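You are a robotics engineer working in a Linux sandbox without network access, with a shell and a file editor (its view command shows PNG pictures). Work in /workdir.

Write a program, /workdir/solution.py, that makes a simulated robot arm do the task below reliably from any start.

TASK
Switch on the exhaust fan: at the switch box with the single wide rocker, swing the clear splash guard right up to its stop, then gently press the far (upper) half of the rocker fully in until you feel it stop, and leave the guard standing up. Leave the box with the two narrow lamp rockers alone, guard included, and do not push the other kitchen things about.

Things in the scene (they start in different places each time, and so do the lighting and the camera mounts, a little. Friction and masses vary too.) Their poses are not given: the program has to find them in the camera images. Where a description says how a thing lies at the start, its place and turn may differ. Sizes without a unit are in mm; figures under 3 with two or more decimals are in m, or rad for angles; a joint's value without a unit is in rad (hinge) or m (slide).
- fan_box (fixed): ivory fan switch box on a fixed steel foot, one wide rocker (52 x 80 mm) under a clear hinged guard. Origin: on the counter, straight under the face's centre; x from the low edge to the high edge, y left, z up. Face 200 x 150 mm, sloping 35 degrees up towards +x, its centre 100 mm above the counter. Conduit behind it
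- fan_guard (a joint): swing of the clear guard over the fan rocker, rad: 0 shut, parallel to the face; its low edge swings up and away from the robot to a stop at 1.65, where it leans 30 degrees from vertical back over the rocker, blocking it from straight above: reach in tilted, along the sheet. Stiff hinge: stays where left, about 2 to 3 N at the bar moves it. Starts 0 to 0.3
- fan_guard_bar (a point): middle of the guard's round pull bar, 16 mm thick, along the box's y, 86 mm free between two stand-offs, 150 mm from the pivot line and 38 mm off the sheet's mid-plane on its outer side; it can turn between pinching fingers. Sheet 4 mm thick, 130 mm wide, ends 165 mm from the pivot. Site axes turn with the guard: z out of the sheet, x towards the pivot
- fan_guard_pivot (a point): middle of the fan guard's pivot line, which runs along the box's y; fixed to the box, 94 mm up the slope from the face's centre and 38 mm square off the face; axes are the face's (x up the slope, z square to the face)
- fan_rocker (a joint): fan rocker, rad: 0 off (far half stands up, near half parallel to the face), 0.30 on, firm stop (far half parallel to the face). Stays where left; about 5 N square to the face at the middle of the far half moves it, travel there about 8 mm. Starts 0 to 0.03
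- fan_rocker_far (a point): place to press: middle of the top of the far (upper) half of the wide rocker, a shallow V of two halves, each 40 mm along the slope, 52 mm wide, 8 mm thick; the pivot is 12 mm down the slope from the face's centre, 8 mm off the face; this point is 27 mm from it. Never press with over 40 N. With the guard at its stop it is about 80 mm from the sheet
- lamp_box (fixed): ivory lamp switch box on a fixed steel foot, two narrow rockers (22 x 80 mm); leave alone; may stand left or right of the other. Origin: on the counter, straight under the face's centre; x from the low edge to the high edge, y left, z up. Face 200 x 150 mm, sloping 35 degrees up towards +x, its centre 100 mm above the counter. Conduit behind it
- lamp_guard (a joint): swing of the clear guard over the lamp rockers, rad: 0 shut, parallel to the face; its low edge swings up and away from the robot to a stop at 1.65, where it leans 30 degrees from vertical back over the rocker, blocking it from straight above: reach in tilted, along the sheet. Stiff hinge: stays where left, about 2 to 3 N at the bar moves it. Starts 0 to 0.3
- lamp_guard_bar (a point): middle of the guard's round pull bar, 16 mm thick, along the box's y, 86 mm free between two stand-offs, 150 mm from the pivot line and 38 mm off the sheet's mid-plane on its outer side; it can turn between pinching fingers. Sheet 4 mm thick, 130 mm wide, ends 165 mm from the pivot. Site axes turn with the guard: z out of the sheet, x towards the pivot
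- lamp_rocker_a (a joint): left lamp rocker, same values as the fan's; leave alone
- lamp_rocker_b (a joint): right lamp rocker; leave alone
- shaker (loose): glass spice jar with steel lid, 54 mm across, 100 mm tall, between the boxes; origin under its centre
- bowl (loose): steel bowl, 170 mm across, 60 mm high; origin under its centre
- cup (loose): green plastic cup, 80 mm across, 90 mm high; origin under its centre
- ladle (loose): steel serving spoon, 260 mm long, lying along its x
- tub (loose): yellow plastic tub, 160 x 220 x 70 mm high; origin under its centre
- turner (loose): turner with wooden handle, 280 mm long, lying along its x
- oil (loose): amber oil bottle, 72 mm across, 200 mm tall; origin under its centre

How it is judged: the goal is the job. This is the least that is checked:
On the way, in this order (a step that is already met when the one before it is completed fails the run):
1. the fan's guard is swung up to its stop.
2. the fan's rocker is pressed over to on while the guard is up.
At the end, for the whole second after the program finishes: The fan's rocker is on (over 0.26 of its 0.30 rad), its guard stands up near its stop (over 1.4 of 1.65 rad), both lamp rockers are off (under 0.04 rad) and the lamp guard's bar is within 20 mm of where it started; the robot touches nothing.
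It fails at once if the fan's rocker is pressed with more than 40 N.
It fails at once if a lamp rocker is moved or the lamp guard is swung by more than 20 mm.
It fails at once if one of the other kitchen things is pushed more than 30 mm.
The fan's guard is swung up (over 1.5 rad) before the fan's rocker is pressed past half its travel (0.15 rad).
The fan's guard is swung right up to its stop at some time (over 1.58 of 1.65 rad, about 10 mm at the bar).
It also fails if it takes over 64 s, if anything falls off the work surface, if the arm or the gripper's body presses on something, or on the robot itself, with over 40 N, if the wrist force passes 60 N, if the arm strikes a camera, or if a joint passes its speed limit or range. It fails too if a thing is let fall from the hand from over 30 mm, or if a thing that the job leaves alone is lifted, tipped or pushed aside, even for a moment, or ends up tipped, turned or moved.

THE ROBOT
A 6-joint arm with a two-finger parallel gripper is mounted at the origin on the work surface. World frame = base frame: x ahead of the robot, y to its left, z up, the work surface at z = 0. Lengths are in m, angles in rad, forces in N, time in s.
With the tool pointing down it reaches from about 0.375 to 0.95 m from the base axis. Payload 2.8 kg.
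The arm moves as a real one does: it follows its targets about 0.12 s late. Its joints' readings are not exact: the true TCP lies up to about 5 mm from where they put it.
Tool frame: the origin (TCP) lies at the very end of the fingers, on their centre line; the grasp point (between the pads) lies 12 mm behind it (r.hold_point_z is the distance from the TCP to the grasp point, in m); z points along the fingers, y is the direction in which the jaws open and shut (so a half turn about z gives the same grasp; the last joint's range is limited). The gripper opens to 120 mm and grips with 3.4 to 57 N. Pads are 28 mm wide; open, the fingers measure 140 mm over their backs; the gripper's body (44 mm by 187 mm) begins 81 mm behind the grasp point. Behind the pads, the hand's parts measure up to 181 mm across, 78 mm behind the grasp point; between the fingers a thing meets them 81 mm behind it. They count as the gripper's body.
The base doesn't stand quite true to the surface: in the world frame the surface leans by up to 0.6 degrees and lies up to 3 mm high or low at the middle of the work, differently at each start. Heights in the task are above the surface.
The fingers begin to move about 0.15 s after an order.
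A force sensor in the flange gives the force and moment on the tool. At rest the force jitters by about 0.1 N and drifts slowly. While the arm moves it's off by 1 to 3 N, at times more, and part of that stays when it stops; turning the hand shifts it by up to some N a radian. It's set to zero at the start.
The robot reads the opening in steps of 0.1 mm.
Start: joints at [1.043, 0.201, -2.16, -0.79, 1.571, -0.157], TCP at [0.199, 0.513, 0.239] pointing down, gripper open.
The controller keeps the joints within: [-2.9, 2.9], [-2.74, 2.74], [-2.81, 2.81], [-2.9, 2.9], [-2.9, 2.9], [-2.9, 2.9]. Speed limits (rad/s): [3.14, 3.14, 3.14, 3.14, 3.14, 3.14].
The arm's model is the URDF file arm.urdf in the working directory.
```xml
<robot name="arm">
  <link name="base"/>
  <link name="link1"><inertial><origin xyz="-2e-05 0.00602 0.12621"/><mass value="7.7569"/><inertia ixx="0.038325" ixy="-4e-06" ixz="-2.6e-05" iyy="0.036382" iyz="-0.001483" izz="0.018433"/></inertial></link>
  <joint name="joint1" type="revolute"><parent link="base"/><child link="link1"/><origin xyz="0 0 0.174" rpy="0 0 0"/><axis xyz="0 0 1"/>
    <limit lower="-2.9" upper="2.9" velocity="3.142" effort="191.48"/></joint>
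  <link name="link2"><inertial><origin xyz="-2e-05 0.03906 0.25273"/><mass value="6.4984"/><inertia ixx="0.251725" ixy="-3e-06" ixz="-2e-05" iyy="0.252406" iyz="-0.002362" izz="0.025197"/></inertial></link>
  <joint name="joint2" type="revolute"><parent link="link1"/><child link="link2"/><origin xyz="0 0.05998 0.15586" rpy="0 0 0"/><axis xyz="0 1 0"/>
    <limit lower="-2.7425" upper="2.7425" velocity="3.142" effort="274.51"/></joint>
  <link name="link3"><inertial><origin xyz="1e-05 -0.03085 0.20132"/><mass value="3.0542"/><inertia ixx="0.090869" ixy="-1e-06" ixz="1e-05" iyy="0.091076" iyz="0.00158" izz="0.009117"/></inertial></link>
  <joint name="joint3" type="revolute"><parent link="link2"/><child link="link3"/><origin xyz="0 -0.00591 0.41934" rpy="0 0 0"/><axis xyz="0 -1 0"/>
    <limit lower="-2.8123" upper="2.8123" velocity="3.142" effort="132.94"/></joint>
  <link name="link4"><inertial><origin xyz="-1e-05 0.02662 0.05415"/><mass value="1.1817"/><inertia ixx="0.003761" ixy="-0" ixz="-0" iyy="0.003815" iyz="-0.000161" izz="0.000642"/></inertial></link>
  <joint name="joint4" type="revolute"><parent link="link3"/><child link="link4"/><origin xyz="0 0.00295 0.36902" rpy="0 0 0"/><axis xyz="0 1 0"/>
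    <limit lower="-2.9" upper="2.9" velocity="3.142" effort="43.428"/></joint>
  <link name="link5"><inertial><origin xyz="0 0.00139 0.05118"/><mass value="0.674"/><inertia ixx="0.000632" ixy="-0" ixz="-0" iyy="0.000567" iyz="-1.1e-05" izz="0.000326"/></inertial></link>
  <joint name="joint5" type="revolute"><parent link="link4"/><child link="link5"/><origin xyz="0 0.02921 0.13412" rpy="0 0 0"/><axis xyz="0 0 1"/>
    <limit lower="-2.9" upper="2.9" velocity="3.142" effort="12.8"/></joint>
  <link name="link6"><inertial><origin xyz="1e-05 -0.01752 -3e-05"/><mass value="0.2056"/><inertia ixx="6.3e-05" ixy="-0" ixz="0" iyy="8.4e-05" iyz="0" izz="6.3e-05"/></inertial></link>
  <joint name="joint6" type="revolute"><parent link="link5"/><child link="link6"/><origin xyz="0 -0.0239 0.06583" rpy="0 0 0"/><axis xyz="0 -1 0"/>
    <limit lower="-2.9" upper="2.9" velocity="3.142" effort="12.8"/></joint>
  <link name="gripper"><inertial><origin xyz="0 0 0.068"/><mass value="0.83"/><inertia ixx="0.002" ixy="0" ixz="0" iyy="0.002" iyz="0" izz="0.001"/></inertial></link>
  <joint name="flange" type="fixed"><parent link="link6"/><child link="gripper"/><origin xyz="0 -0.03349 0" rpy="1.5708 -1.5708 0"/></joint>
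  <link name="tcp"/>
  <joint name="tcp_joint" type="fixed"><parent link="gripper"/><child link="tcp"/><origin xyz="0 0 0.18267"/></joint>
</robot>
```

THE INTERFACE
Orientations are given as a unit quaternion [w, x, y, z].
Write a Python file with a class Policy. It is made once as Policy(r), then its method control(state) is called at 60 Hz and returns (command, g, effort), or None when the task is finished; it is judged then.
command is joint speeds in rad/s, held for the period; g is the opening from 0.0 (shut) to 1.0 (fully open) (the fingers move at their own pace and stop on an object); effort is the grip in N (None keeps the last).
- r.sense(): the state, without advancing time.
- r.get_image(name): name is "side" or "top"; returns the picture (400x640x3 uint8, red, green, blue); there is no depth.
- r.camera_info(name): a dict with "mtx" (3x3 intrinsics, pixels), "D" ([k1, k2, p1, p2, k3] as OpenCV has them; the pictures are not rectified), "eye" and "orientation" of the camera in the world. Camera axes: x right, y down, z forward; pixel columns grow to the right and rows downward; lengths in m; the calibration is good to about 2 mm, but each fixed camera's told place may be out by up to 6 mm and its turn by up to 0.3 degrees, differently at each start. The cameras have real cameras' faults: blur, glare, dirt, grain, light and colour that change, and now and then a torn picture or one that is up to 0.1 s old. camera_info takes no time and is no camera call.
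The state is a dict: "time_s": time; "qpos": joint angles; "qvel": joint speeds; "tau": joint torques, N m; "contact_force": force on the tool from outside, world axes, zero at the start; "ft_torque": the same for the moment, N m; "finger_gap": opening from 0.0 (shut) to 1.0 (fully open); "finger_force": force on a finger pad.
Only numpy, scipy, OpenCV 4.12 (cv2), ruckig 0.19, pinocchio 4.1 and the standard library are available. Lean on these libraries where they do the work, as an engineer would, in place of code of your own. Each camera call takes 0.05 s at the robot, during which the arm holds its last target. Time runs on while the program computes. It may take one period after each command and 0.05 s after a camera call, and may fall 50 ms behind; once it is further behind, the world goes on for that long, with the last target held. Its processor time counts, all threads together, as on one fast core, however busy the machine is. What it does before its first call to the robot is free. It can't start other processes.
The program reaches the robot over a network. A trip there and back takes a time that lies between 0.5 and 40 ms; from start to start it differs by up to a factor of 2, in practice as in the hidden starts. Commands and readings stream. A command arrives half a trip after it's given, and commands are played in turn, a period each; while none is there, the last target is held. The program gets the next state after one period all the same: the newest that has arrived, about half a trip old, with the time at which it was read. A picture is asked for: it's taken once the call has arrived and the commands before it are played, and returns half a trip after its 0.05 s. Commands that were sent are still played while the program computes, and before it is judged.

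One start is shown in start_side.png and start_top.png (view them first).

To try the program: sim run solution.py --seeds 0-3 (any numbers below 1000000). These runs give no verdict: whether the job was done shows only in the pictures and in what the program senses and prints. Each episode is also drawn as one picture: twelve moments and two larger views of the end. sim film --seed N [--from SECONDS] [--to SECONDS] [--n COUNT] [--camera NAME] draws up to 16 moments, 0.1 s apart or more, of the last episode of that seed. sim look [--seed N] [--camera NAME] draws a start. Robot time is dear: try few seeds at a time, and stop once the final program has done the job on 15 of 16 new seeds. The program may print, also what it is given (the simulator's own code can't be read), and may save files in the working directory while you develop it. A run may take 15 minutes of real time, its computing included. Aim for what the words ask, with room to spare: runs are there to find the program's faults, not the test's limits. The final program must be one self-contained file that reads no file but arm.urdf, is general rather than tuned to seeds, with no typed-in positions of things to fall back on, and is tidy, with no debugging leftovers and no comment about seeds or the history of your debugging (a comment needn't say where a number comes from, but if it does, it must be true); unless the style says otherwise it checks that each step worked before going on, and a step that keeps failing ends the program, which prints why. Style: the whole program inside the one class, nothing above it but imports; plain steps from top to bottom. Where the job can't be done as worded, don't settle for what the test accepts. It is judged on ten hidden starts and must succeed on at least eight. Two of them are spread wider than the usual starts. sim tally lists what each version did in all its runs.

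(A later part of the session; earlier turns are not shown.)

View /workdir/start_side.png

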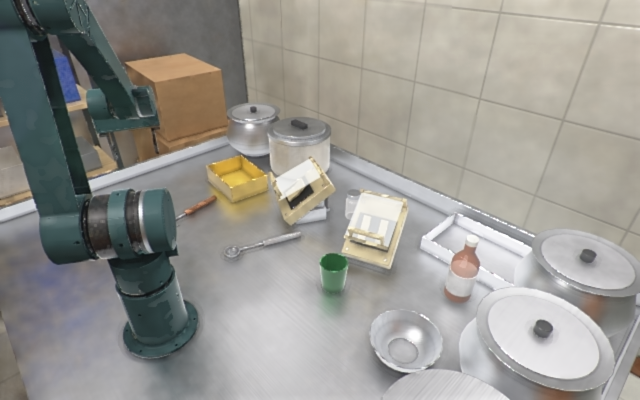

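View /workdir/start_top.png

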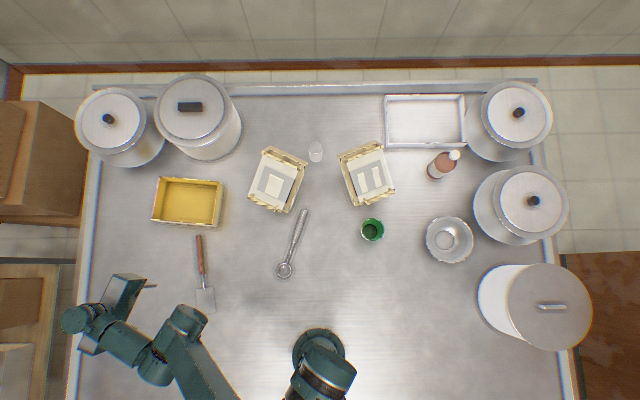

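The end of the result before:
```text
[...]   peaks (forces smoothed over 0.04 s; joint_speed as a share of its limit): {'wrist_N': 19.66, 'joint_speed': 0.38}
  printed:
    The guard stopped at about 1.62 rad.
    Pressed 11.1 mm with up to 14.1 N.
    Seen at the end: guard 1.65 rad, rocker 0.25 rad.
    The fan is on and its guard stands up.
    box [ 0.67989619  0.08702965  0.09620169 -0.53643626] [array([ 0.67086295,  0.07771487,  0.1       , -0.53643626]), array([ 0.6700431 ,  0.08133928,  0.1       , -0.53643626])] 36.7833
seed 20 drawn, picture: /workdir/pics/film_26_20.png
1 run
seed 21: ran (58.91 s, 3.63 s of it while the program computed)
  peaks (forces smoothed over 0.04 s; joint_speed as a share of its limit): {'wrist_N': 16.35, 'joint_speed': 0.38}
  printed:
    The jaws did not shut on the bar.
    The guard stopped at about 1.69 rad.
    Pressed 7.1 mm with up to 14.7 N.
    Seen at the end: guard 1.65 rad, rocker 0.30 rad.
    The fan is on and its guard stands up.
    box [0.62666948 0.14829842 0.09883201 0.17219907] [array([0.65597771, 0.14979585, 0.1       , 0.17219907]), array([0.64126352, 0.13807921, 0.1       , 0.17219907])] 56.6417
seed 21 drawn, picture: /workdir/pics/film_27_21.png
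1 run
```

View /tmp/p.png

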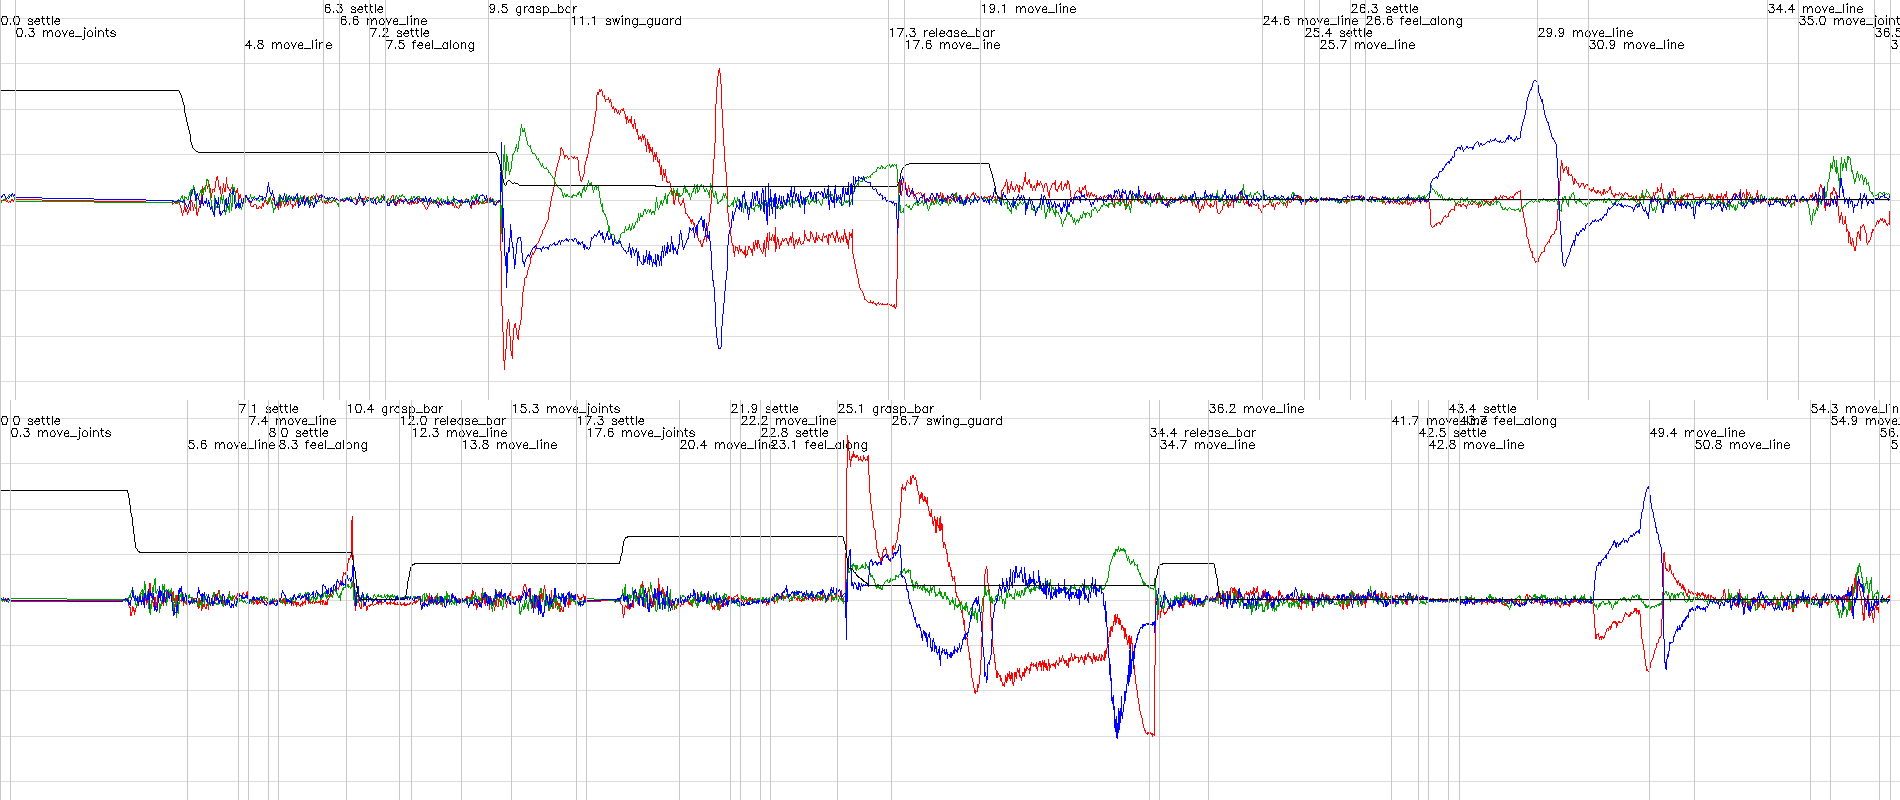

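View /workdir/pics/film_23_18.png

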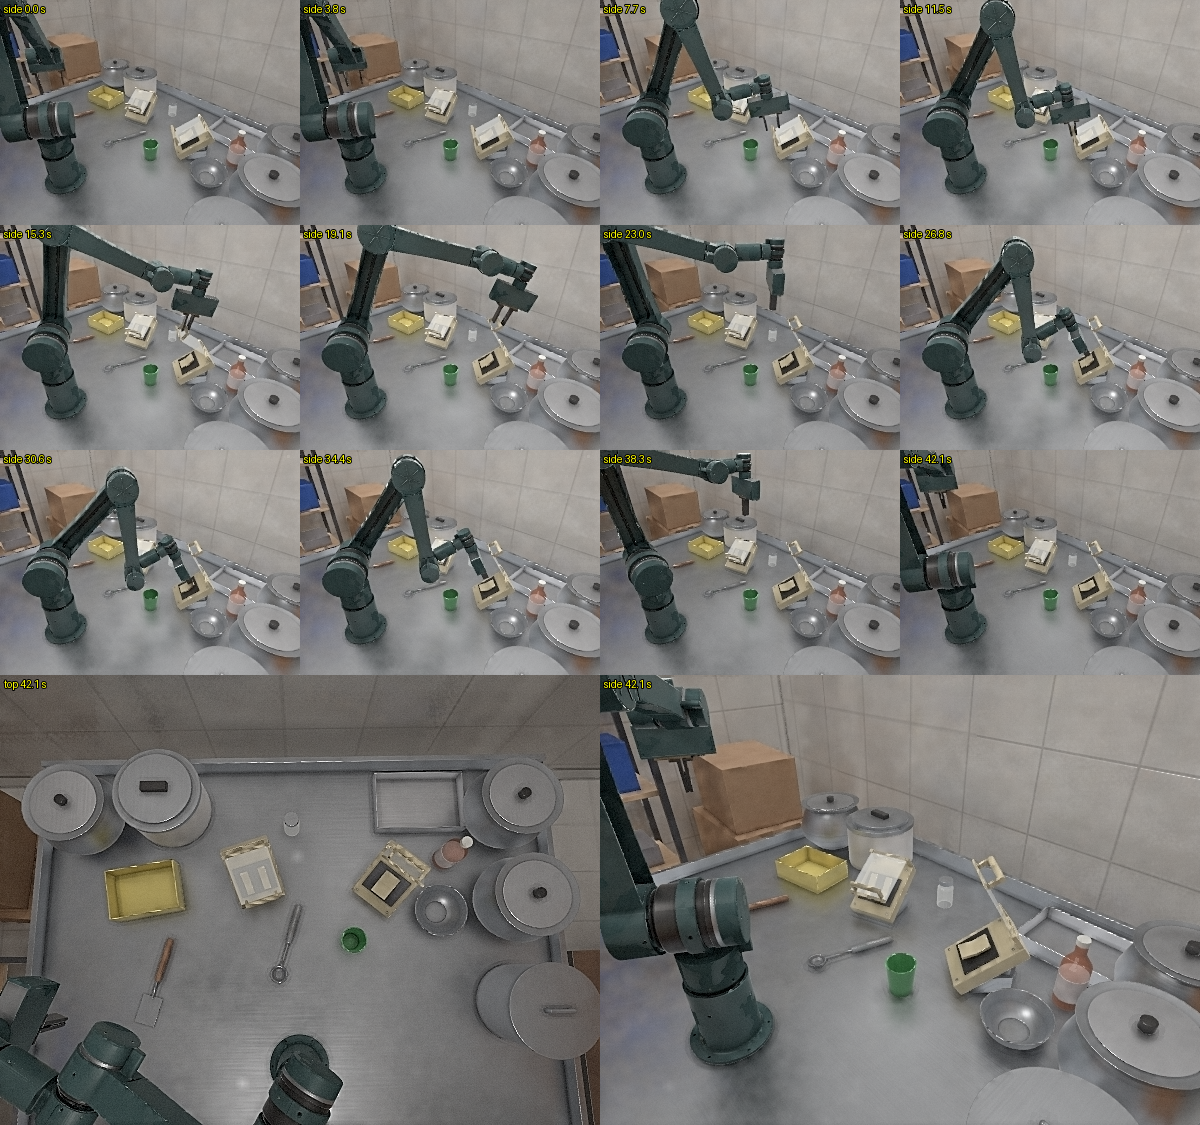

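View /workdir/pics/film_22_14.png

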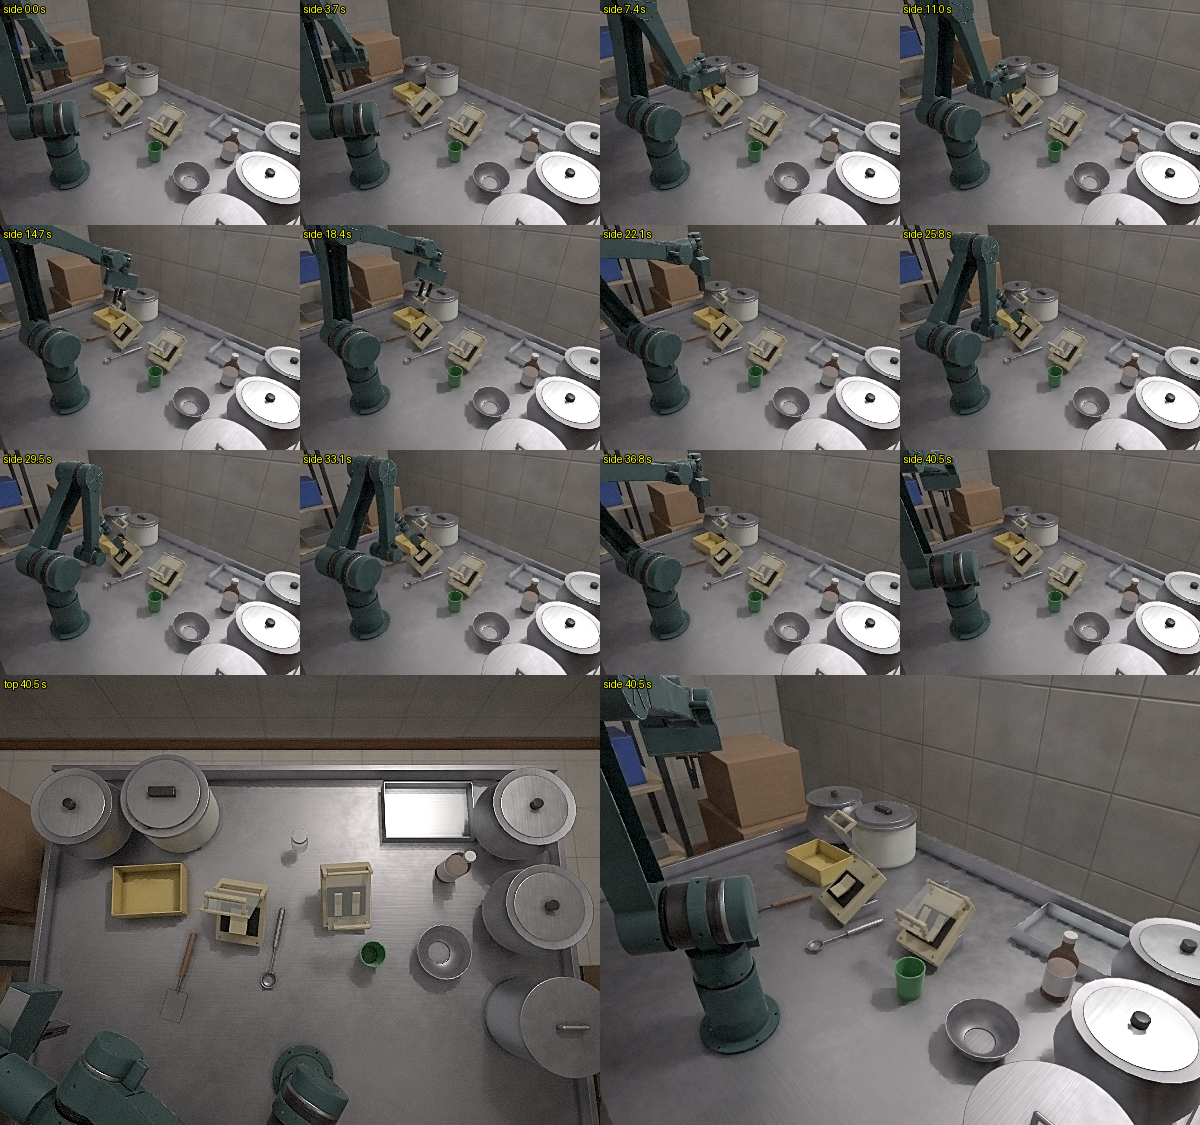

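```bash
cd /workdir; sed -n 1,200p solution.py; awk 'length>120' solution.py; sim run solution.py --seeds 100-107
```

```text
import cv2
import numpy as np
import pinocchio as pin
import ruckig
from scipy.spatial.transform import Rotation


class Policy:
    """Find the fan's switch box, swing its guard up by the bar and press its rocker on.

    A box is described by [x, y, z, yaw] of its face's centre. Points on it are in face axes:
    u up the slope, y to the left, n square to the face. A profile is an outline in (u, n).
    """

    DT = 1 / 60

    SLOPE = np.radians(35)
    FACE_HEIGHT = 0.100
    GUARD_PIVOT = np.array([0.094, 0.038])
    GUARD_STOP = 1.65
    BAR = np.array([-0.150, 0.038])          # from the pivot, guard shut
    BAR_THICKNESS = 0.016
    ROCKER_PIVOT = np.array([-0.012, 0.008])
    ROCKER_ON = 0.30
    PRESS_POINT = np.array([0.012, 0.016])   # on top of the far half, rocker on

    FULL_OPENING = 0.120
    BAR_OPENINGS = (0.052, 0.070, 0.085)     # wider at each new attempt
    RELEASE_OPENING = 0.040
    GRASP_DEPTH = 0.014                      # from the finger tips to the bar's centre
    PRESS_LEAN = np.radians(28)              # a hand's lean is from vertical, towards the low edge
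    STOP_FORCE = 7.0                         # over the hinge's drag
    PRESS_FORCE = 12.0

    class Failure(Exception):
        """A step that did not work and ends the program."""

    def __init__(self, r):
        cv2.setNumThreads(1)
        self.r = r
        self.model = pin.buildModelFromUrdf("arm.urdf")
        self.data = self.model.createData()
        self.tcp = self.model.getFrameId("tcp")
        self.opening, self.effort = self.FULL_OPENING, 10.0
        self.state = self.home = self.force_zero = None
        self.q = None            # the joint targets
        self.box = None          # the fan's box
        self.seen_boxes = None   # the same, as each camera places it
        self.steps = self.job()

    def control(self, state):
        self.state = state
        try:
            return next(self.steps, None)
        except self.Failure as why:
            print(f"Gave up: {why}.")
            return None

    # ------------------------------------------------------------------ the job

    def job(self):
        yield from self.settle(0.3)
        self.home = self.q.copy()

        self.box, guard = yield from self.find_fan_box()

        for opening in self.BAR_OPENINGS:
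            held = yield from self.grasp_bar(guard, opening)
            at_stop = held and (yield from self.swing_guard(guard))
            yield from self.release_bar()
            if at_stop:
                break
            yield from self.go_home()
            guard, _ = self.read_guard_and_rocker()
        else:
            raise self.Failure("the guard could not be swung up to its stop")

        yield from self.reach_in()
        for shift in (0.0, 0.008, -0.008):
            pressed = yield from self.press_rocker(shift)
            if pressed:
                break
        yield from self.reach_out()
        yield from self.go_home()
        if not pressed:
            raise self.Failure("the rocker was not felt to go over to its stop")

        guard, rocker = self.read_guard_and_rocker()
        print(f"Seen at the end: guard {guard:.2f} rad, rocker {rocker:.2f} rad.")
        if guard < self.GUARD_STOP - 0.2 or rocker < self.ROCKER_ON / 2:
            raise self.Failure("the cameras do not show the guard up and the rocker on")
        print("The fan is on and its guard stands up.")

    def find_fan_box(self):
        """Return the fan's box and the angle of its guard."""
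        for _ in range(3):
            found = self.recognise_fan_box(self.look())
            if found is not None:
                return found
            yield from self.settle(0.5)
        raise self.Failure("the fan's box was not recognised in the pictures")

    def grasp_bar(self, guard, opening):
        """Come down round the bar and pinch it. Return whether it is held."""
        grasp = self.bar_pose(guard)
        self.opening, self.effort = opening, 8.0
        yield from self.move_joints(self.solve(self.backed_off(grasp, 0.16)))
        yield from self.move_exactly(self.backed_off(grasp, 0.04), 0.12)

        # Touching the sheet just short of the goal still leaves the bar between the pads.
        way_in = grasp.rotation[:, 2]
        travel = yield from self.feel_along(way_in, 0.04, 0.020, 6.0)
        if travel[-1, 0] < 0.030:
            print("The fingers met something before they were round the bar.")
            return False

        # The hand gives way sideways while the jaws shut, so that it centres on the bar.
        self.opening = 0.0
        jaws = grasp.rotation[:, 1]
        pose = self.pose()
        for tick in range(round(1.6 / self.DT)):
            self.effort = 8.0 if tick * self.DT < 1.1 else 22.0
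            pose.translation += jaws * self.give_way(jaws, 1.0, 0.0010)
            yield self.command(self.solve(pose))
        if not self.holds_bar():
            print("The jaws did not shut on the bar.")
            return False
        return True

    def swing_guard(self, guard):
        """Lead the bar round the pivot until the stop is felt. Return whether it was."""
        offset = self.pose().translation - self.bar_pose(guard).translation
        axis = self.face_axes(self.box[3])[:, 1]
        pivot = self.on_face(self.GUARD_PIVOT)
        rate, drag, stalled = 0.0, 3.0, 0.0
        while stalled < 0.2:
            if not self.holds_bar() or guard > self.GUARD_STOP + 0.2:
                print("The bar slipped from the fingers.")
                return False
            radial = self.on_face(self.bar_at(guard)) - pivot
            radial /= np.linalg.norm(radial)
            load = -self.force() @ np.cross(axis, radial)
            if guard < self.GUARD_STOP - 0.15:
                drag += (min(load, 12.0) - drag) * self.DT / 0.3
            load -= drag
            stalled = stalled + self.DT if load > self.STOP_FORCE else 0.0

            cruise = np.interp(self.GUARD_STOP - guard, [0.09, 0.30], [0.05, 0.40])
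            wanted = cruise * np.clip(1.3 - load / self.STOP_FORCE, -0.2, 1.0)
            rate = min(wanted, rate + 0.6 * self.DT)
            guard += rate * self.DT

            for direction in (radial, axis):
                offset += direction * self.give_way(direction, 2.0, 0.0006)
            pose = self.bar_pose(guard)
            pose.translation += offset
            yield self.command(self.solve(pose))
        print(f"The guard stopped at about {guard:.2f} rad.")
        return guard > self.GUARD_STOP - 0.13

    def release_bar(self):
        self.opening = max(self.opening, self.RELEASE_OPENING)
        for _ in range(round(2.0 / self.DT)):
            if self.gap() > self.opening - 0.003:
                break
            yield self.command(self.q)
        else:
            raise self.Failure("the fingers did not open")
        yield from self.move_line(self.backed_off(self.pose(), 0.075), 0.08)

    def reach_in(self):
        """Shut the fingers, pass over the raised guard and come down along its sheet."""
        self.opening, self.effort = 0.0, 30.0
        over, *below = self.way_to_rocker()
        yield from self.move_line(over, 0.20)
        if self.gap() > 0.004:
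            raise self.Failure("the fingers did not shut")
        for pose in below:
            yield from self.move_line(pose, 0.12)

    def press_rocker(self, shift):
        """Press square to the face until it stops. Return whether that was the rocker's on stop."""
        standoff = 0.028
        start = self.press_pose(shift, standoff)
        yield from self.move_exactly(start, 0.05)
        way_in = -self.face_axes(self.box[3])[:, 2]
        travel = yield from self.feel_along(way_in, standoff + 0.014, 0.008, self.PRESS_FORCE)
        yield from self.move_line(start, 0.05)

        depth, load = travel.T
        stroke = depth[-1] - depth[load < 1.5][-1]
        print(f"Pressed {stroke * 1e3:.1f} mm with up to {load.max():.1f} N.")
        return load[-1] > self.PRESS_FORCE and stroke > 0.007 and depth[-1] > standoff - 0.014

    def reach_out(self):
        for pose in reversed(self.way_to_rocker()):
            yield from self.move_line(pose, 0.15)

    def go_home(self):
        """Rise above a raised guard and swing back to the start, clear of both cameras' views."""
seed 100: ran (42.96 s, 2.67 s of it while the program computed)
  peaks (forces smoothed over 0.04 s; joint_speed as a share of its limit): {'wrist_N': 16.53, 'joint_speed': 0.38}
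  printed:
    The guard stopped at about 1.72 rad.
    Pressed 10.8 mm with up to 14.6 N.
    Seen at the end: guard 1.65 rad, rocker 0.25 rad.
    The fan is on and its guard stands up.
seed 101: ran (43.76 s, 2.8 s of it while the program computed)
  peaks (forces smoothed over 0.04 s; joint_speed as a share of its limit): {'wrist_N': 15.47, 'joint_speed': 0.38}
  printed:
    The guard stopped at about 1.74 rad.
    Pressed 11.1 mm with up to 14.6 N.
    Seen at the end: guard 1.65 rad, rocker 0.30 rad.
    The fan is on and its guard stands up.
seed 102: ran (43.09 s, 2.91 s of it while the program computed)
  peaks (forces smoothed over 0.04 s; joint_speed as a share of its limit): {'wrist_N': 15.58, 'joint_speed': 0.38}
  printed:
    The guard stopped at about 1.72 rad.
    Pressed 11.5 mm with up to 14.5 N.
    Seen at the end: guard 1.65 rad, rocker 0.30 rad.
    The fan is on and its guard stands up.
seed 103: ran (42.83 s, 2.87 s of it while the program computed)
  peaks (forces smoothed over 0.04 s; joint_speed as a share of its limit): {'wrist_N': 16.34, 'joint_speed': 0.39}
  printed:
    The guard stopped at about 1.67 rad.
    Pressed 11.8 mm with up to 15.0 N.
    Seen at the end: guard 1.65 rad, rocker 0.30 rad.
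    The fan is on and its guard stands up.
seed 104: ran (40.95 s, 2.85 s of it while the program computed)
  peaks (forces smoothed over 0.04 s; joint_speed as a share of its limit): {'wrist_N': 16.09, 'joint_speed': 0.42}
  printed:
    The guard stopped at about 1.66 rad.
    Pressed 11.5 mm with up to 14.2 N.
    Seen at the end: guard 1.68 rad, rocker 0.30 rad.
    The fan is on and its guard stands up.
seed 105: ran (40.66 s, 2.83 s of it while the program computed)
  peaks (forces smoothed over 0.04 s; joint_speed as a share of its limit): {'wrist_N': 17.14, 'joint_speed': 0.38}
  printed:
    The guard stopped at about 1.67 rad.
    Pressed 11.3 mm with up to 14.5 N.
    Seen at the end: guard 1.65 rad, rocker 0.30 rad.
    The fan is on and its guard stands up.
seed 106: ran (44.16 s, 2.84 s of it while the program computed)
  peaks (forces smoothed over 0.04 s; joint_speed as a share of its limit): {'wrist_N': 15.21, 'joint_speed': 0.39}
  printed:
    The guard stopped at about 1.72 rad.
    Pressed 11.4 mm with up to 14.3 N.
    Seen at the end: guard 1.65 rad, rocker 0.25 rad.
    The fan is on and its guard stands up.
seed 107: ran (42.01 s, 2.74 s of it while the program computed)
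  peaks (forces smoothed over 0.04 s; joint_speed as a share of its limit): {'wrist_N': 16.39, 'joint_speed': 0.41}
  printed:
    The guard stopped at about 1.68 rad.
    Pressed 11.4 mm with up to 14.0 N.
    Seen at the end: guard 1.65 rad, rocker 0.30 rad.
    The fan is on and its guard stands up.
seed 100 drawn, picture: /workdir/pics/film_35_100.png
seed 101 drawn, picture: /workdir/pics/film_35_101.png
seed 102 drawn, picture: /workdir/pics/film_35_102.png
seed 103 drawn, picture: /workdir/pics/film_35_103.png
seed 104 drawn, picture: /workdir/pics/film_35_104.png
seed 105 drawn, picture: /workdir/pics/film_35_105.png
seed 106 drawn, picture: /workdir/pics/film_35_106.png
seed 107 drawn, picture: /workdir/pics/film_35_107.png
8 run
```

```bash
cd /workdir; (cat solution.py devtail.py; cat <<'E'
    def press_rocker(s, shift):
        ok = yield from _Base.press_rocker(s, shift)
        yield from _Base.press_rocker(s, shift)
        return ok
E
) > dev_c.py; sim run dev_c.py --seeds 100; python3 - <<'E'
import pickle,glob,numpy as np
from solution import Policy
d=pickle.load(open(sorted(glob.glob('logs/*.pkl'))[-1],'rb'));p=Policy(None);p.box=d['box'];A=p.face_axes(p.box[3]);k=0;runs=[];last=''
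for st,q,z,n in d['log']:
    if n.endswith('press_rocker/feel_along'):
        if n!=last: runs.append([])
        runs[-1].append((((p.pose(st['qpos']).translation-p.box[:3])@A)[2]*1e3,(st['contact_force']-z)@A[:,2]))
    last=n
for r in runs:
    r=np.array(r);print([(f,round(float(r[np.argmax(r[:,1]>f),0]),2)) for f in (1.5,3,5,8,10,12)],r[-1].round(2))
E
```

```text
seed 100: ran (50.49 s, 2.75 s of it while the program computed)
  peaks (forces smoothed over 0.04 s; joint_speed as a share of its limit): {'wrist_N': 16.53, 'joint_speed': 0.38}
  printed:
    The guard stopped at about 1.72 rad.
    Pressed 10.8 mm with up to 14.6 N.
    Pressed 0.5 mm with up to 15.4 N.
    Seen at the end: guard 1.65 rad, rocker 0.25 rad.
    The fan is on and its guard stands up.
    box [0.62823116 0.14822989 0.09947699 0.2383469 ] [array([0.63264801, 0.14696673, 0.1       , 0.2383469 ]), array([0.61988671, 0.14497333, 0.1       , 0.2383469 ])] 48.275
seed 100 drawn, picture: /workdir/pics/film_36_100.png
1 run
[(1.5, 22.1), (3, 22.1), (5, 19.3), (8, 11.68), (10, 11.6), (12, 11.5)] [11.4  14.56]
[(1.5, 21.46), (3, 11.88), (5, 11.87), (8, 11.78), (10, 11.7), (12, 11.59)] [11.48 15.44]
```

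```bash
cd /workdir; sim run solution.py --seeds 108-115 | grep -v drawn; sim tally; python3 - <<'E'
import cv2,glob,numpy as np
ims=[cv2.imread(glob.glob('pics/film_*_%d.png'%s)[0]) for s in range(100,116)]
t=[np.hstack([m[810:990,170:470],m[780:1020,800:1100][::1][:180+60][20:200]]) for m in ims]
cv2.imwrite('/tmp/z.png',np.vstack([np.hstack(t[i:i+3]+[t[0]*0]*(3-len(t[i:i+3]))) for i in range(0,16,3)]))
E
```

View /tmp/z.png

```text
seed 108: ran (38.74 s, 2.9 s of it while the program computed)
  peaks (forces smoothed over 0.04 s; joint_speed as a share of its limit): {'wrist_N': 27.4, 'joint_speed': 0.38}
  printed:
    The guard stopped at about 1.59 rad.
    Pressed 11.5 mm with up to 14.1 N.
    Seen at the end: guard 1.65 rad, rocker 0.25 rad.
    The fan is on and its guard stands up.
seed 109: ran (40.5 s, 2.9 s of it while the program computed)
  peaks (forces smoothed over 0.04 s; joint_speed as a share of its limit): {'wrist_N': 14.77, 'joint_speed': 0.38}
  printed:
    The guard stopped at about 1.64 rad.
    Pressed 11.2 mm with up to 14.1 N.
    Seen at the end: guard 1.65 rad, rocker 0.30 rad.
    The fan is on and its guard stands up.
seed 110: ran (43.03 s, 2.93 s of it while the program computed)
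  peaks (forces smoothed over 0.04 s; joint_speed as a share of its limit): {'wrist_N': 14.63, 'joint_speed': 0.4}
  printed:
    The guard stopped at about 1.68 rad.
    Pressed 11.5 mm with up to 14.6 N.
    Seen at the end: guard 1.65 rad, rocker 0.30 rad.
    The fan is on and its guard stands up.
seed 111: ran (41.98 s, 2.97 s of it while the program computed)
  peaks (forces smoothed over 0.04 s; joint_speed as a share of its limit): {'wrist_N': 14.89, 'joint_speed': 0.38}
  printed:
    The guard stopped at about 1.70 rad.
    Pressed 11.2 mm with up to 14.6 N.
    Seen at the end: guard 1.65 rad, rocker 0.30 rad.
    The fan is on and its guard stands up.
seed 112: ran (40.64 s, 2.8 s of it while the program computed)
  peaks (forces smoothed over 0.04 s; joint_speed as a share of its limit): {'wrist_N': 16.52, 'joint_speed': 0.36}
  printed:
    The guard stopped at about 1.67 rad.
    Pressed 11.1 mm with up to 14.4 N.
    Seen at the end: guard 1.65 rad, rocker 0.30 rad.
    The fan is on and its guard stands up.
seed 113: ran (42.99 s, 2.96 s of it while the program computed)
  peaks (forces smoothed over 0.04 s; joint_speed as a share of its limit): {'wrist_N': 17.58, 'joint_speed': 0.39}
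  printed:
    The guard stopped at about 1.71 rad.
    Pressed 12.0 mm with up to 14.3 N.
    Seen at the end: guard 1.65 rad, rocker 0.30 rad.
    The fan is on and its guard stands up.
seed 114: ran (43.36 s, 2.62 s of it while the program computed)
  peaks (forces smoothed over 0.04 s; joint_speed as a share of its limit): {'wrist_N': 17.63, 'joint_speed': 0.4}
  printed:
    The guard stopped at about 1.70 rad.
    Pressed 10.3 mm with up to 15.2 N.
    Seen at the end: guard 1.65 rad, rocker 0.30 rad.
    The fan is on and its guard stands up.
seed 115: ran (43.85 s, 2.98 s of it while the program computed)
  peaks (forces smoothed over 0.04 s; joint_speed as a share of its limit): {'wrist_N': 15.77, 'joint_speed': 0.39}
  printed:
    The guard stopped at about 1.74 rad.
    Pressed 10.8 mm with up to 14.6 N.
    Seen at the end: guard 1.65 rad, rocker 0.30 rad.
    The fan is on and its guard stands up.
8 run
version 1, grab.py: 4 runs, on seeds 0-3; peak wrist force 1 N, highest fall 0 mm, largest shift of a thing to be left alone 0 mm
version 2, dev.py: 1 runs, on seeds 0; peak wrist force 16 N, highest fall 0 mm, largest shift of a thing to be left alone 0 mm
version 3, grab.py: 16 runs, on seeds 4-19; peak wrist force 1 N, highest fall 0 mm, largest shift of a thing to be left alone 0 mm
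version 4, dev.py: 4 runs, on seeds 4-5,14,18; peak wrist force 15 N, highest fall 0 mm, largest shift of a thing to be left alone 0 mm
version 5, dev_a.py: 1 runs, on seeds 20; peak wrist force 20 N, highest fall 0 mm, largest shift of a thing to be left alone 0 mm
version 6, dev_b.py: 1 runs, on seeds 21; peak wrist force 16 N, highest fall 0 mm, largest shift of a thing to be left alone 0 mm
version 7, solution.py as it stands: 16 runs, on seeds 100-115; peak wrist force 27 N, highest fall 0 mm, largest shift of a thing to be left alone 0 mm
version 8, dev_c.py: 1 runs, on seeds 100; peak wrist force 16 N, highest fall 0 mm, largest shift of a thing to be left alone 0 mm
```

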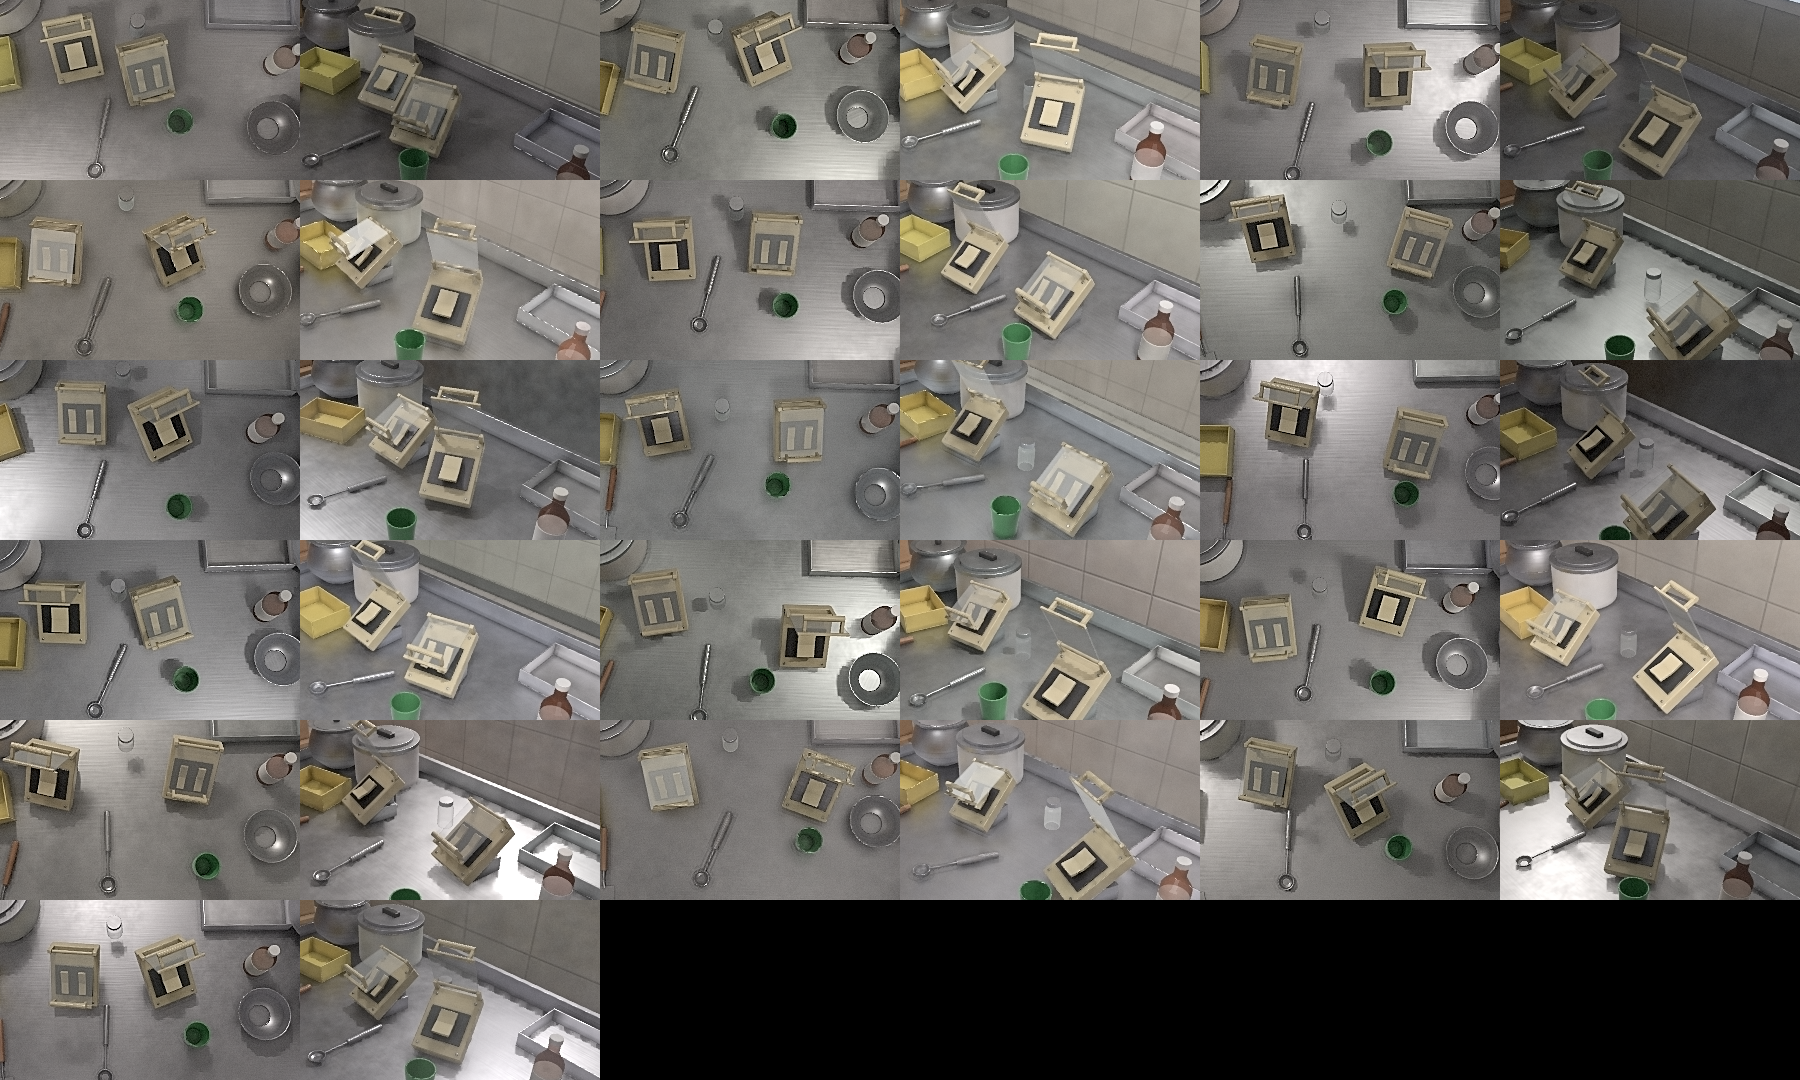

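```bash
cd /workdir; sim film --seed 108 --from 8 --to 23 --n 16; mkdir -p dev && mv dev*.py grab.py vis.py t1.py t2.py off.py kin.py plot.py sw.py jt.py show.py fits.pk data logs dev/; ls . ; ls -t pics | head -1; cp pics/$(ls -t pics | head -1) /tmp/z.png
```

View /tmp/z.png

```text
picture: /workdir/pics/part_1_108.png
arm.urdf
dev
pics
solution.py
start_side.png
start_top.png
part_1_108.png
```

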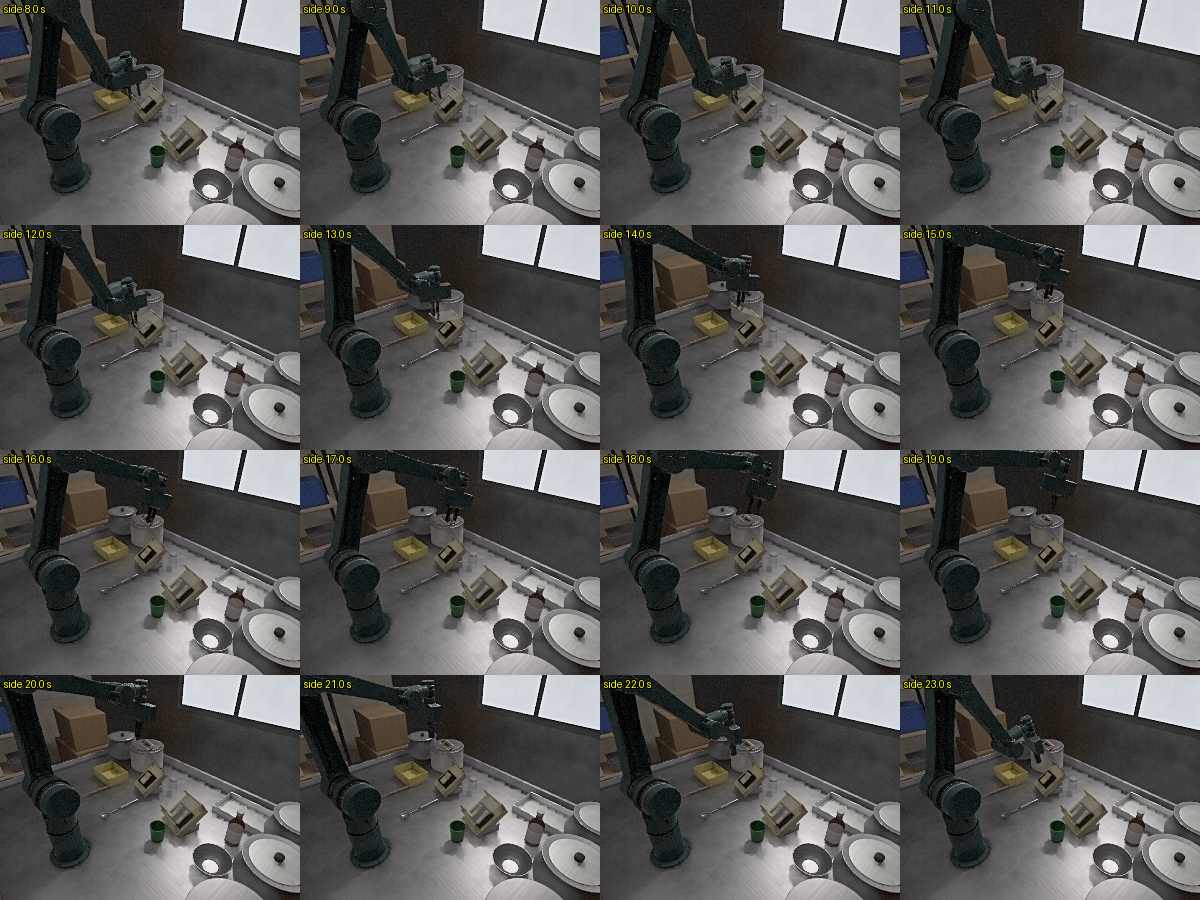

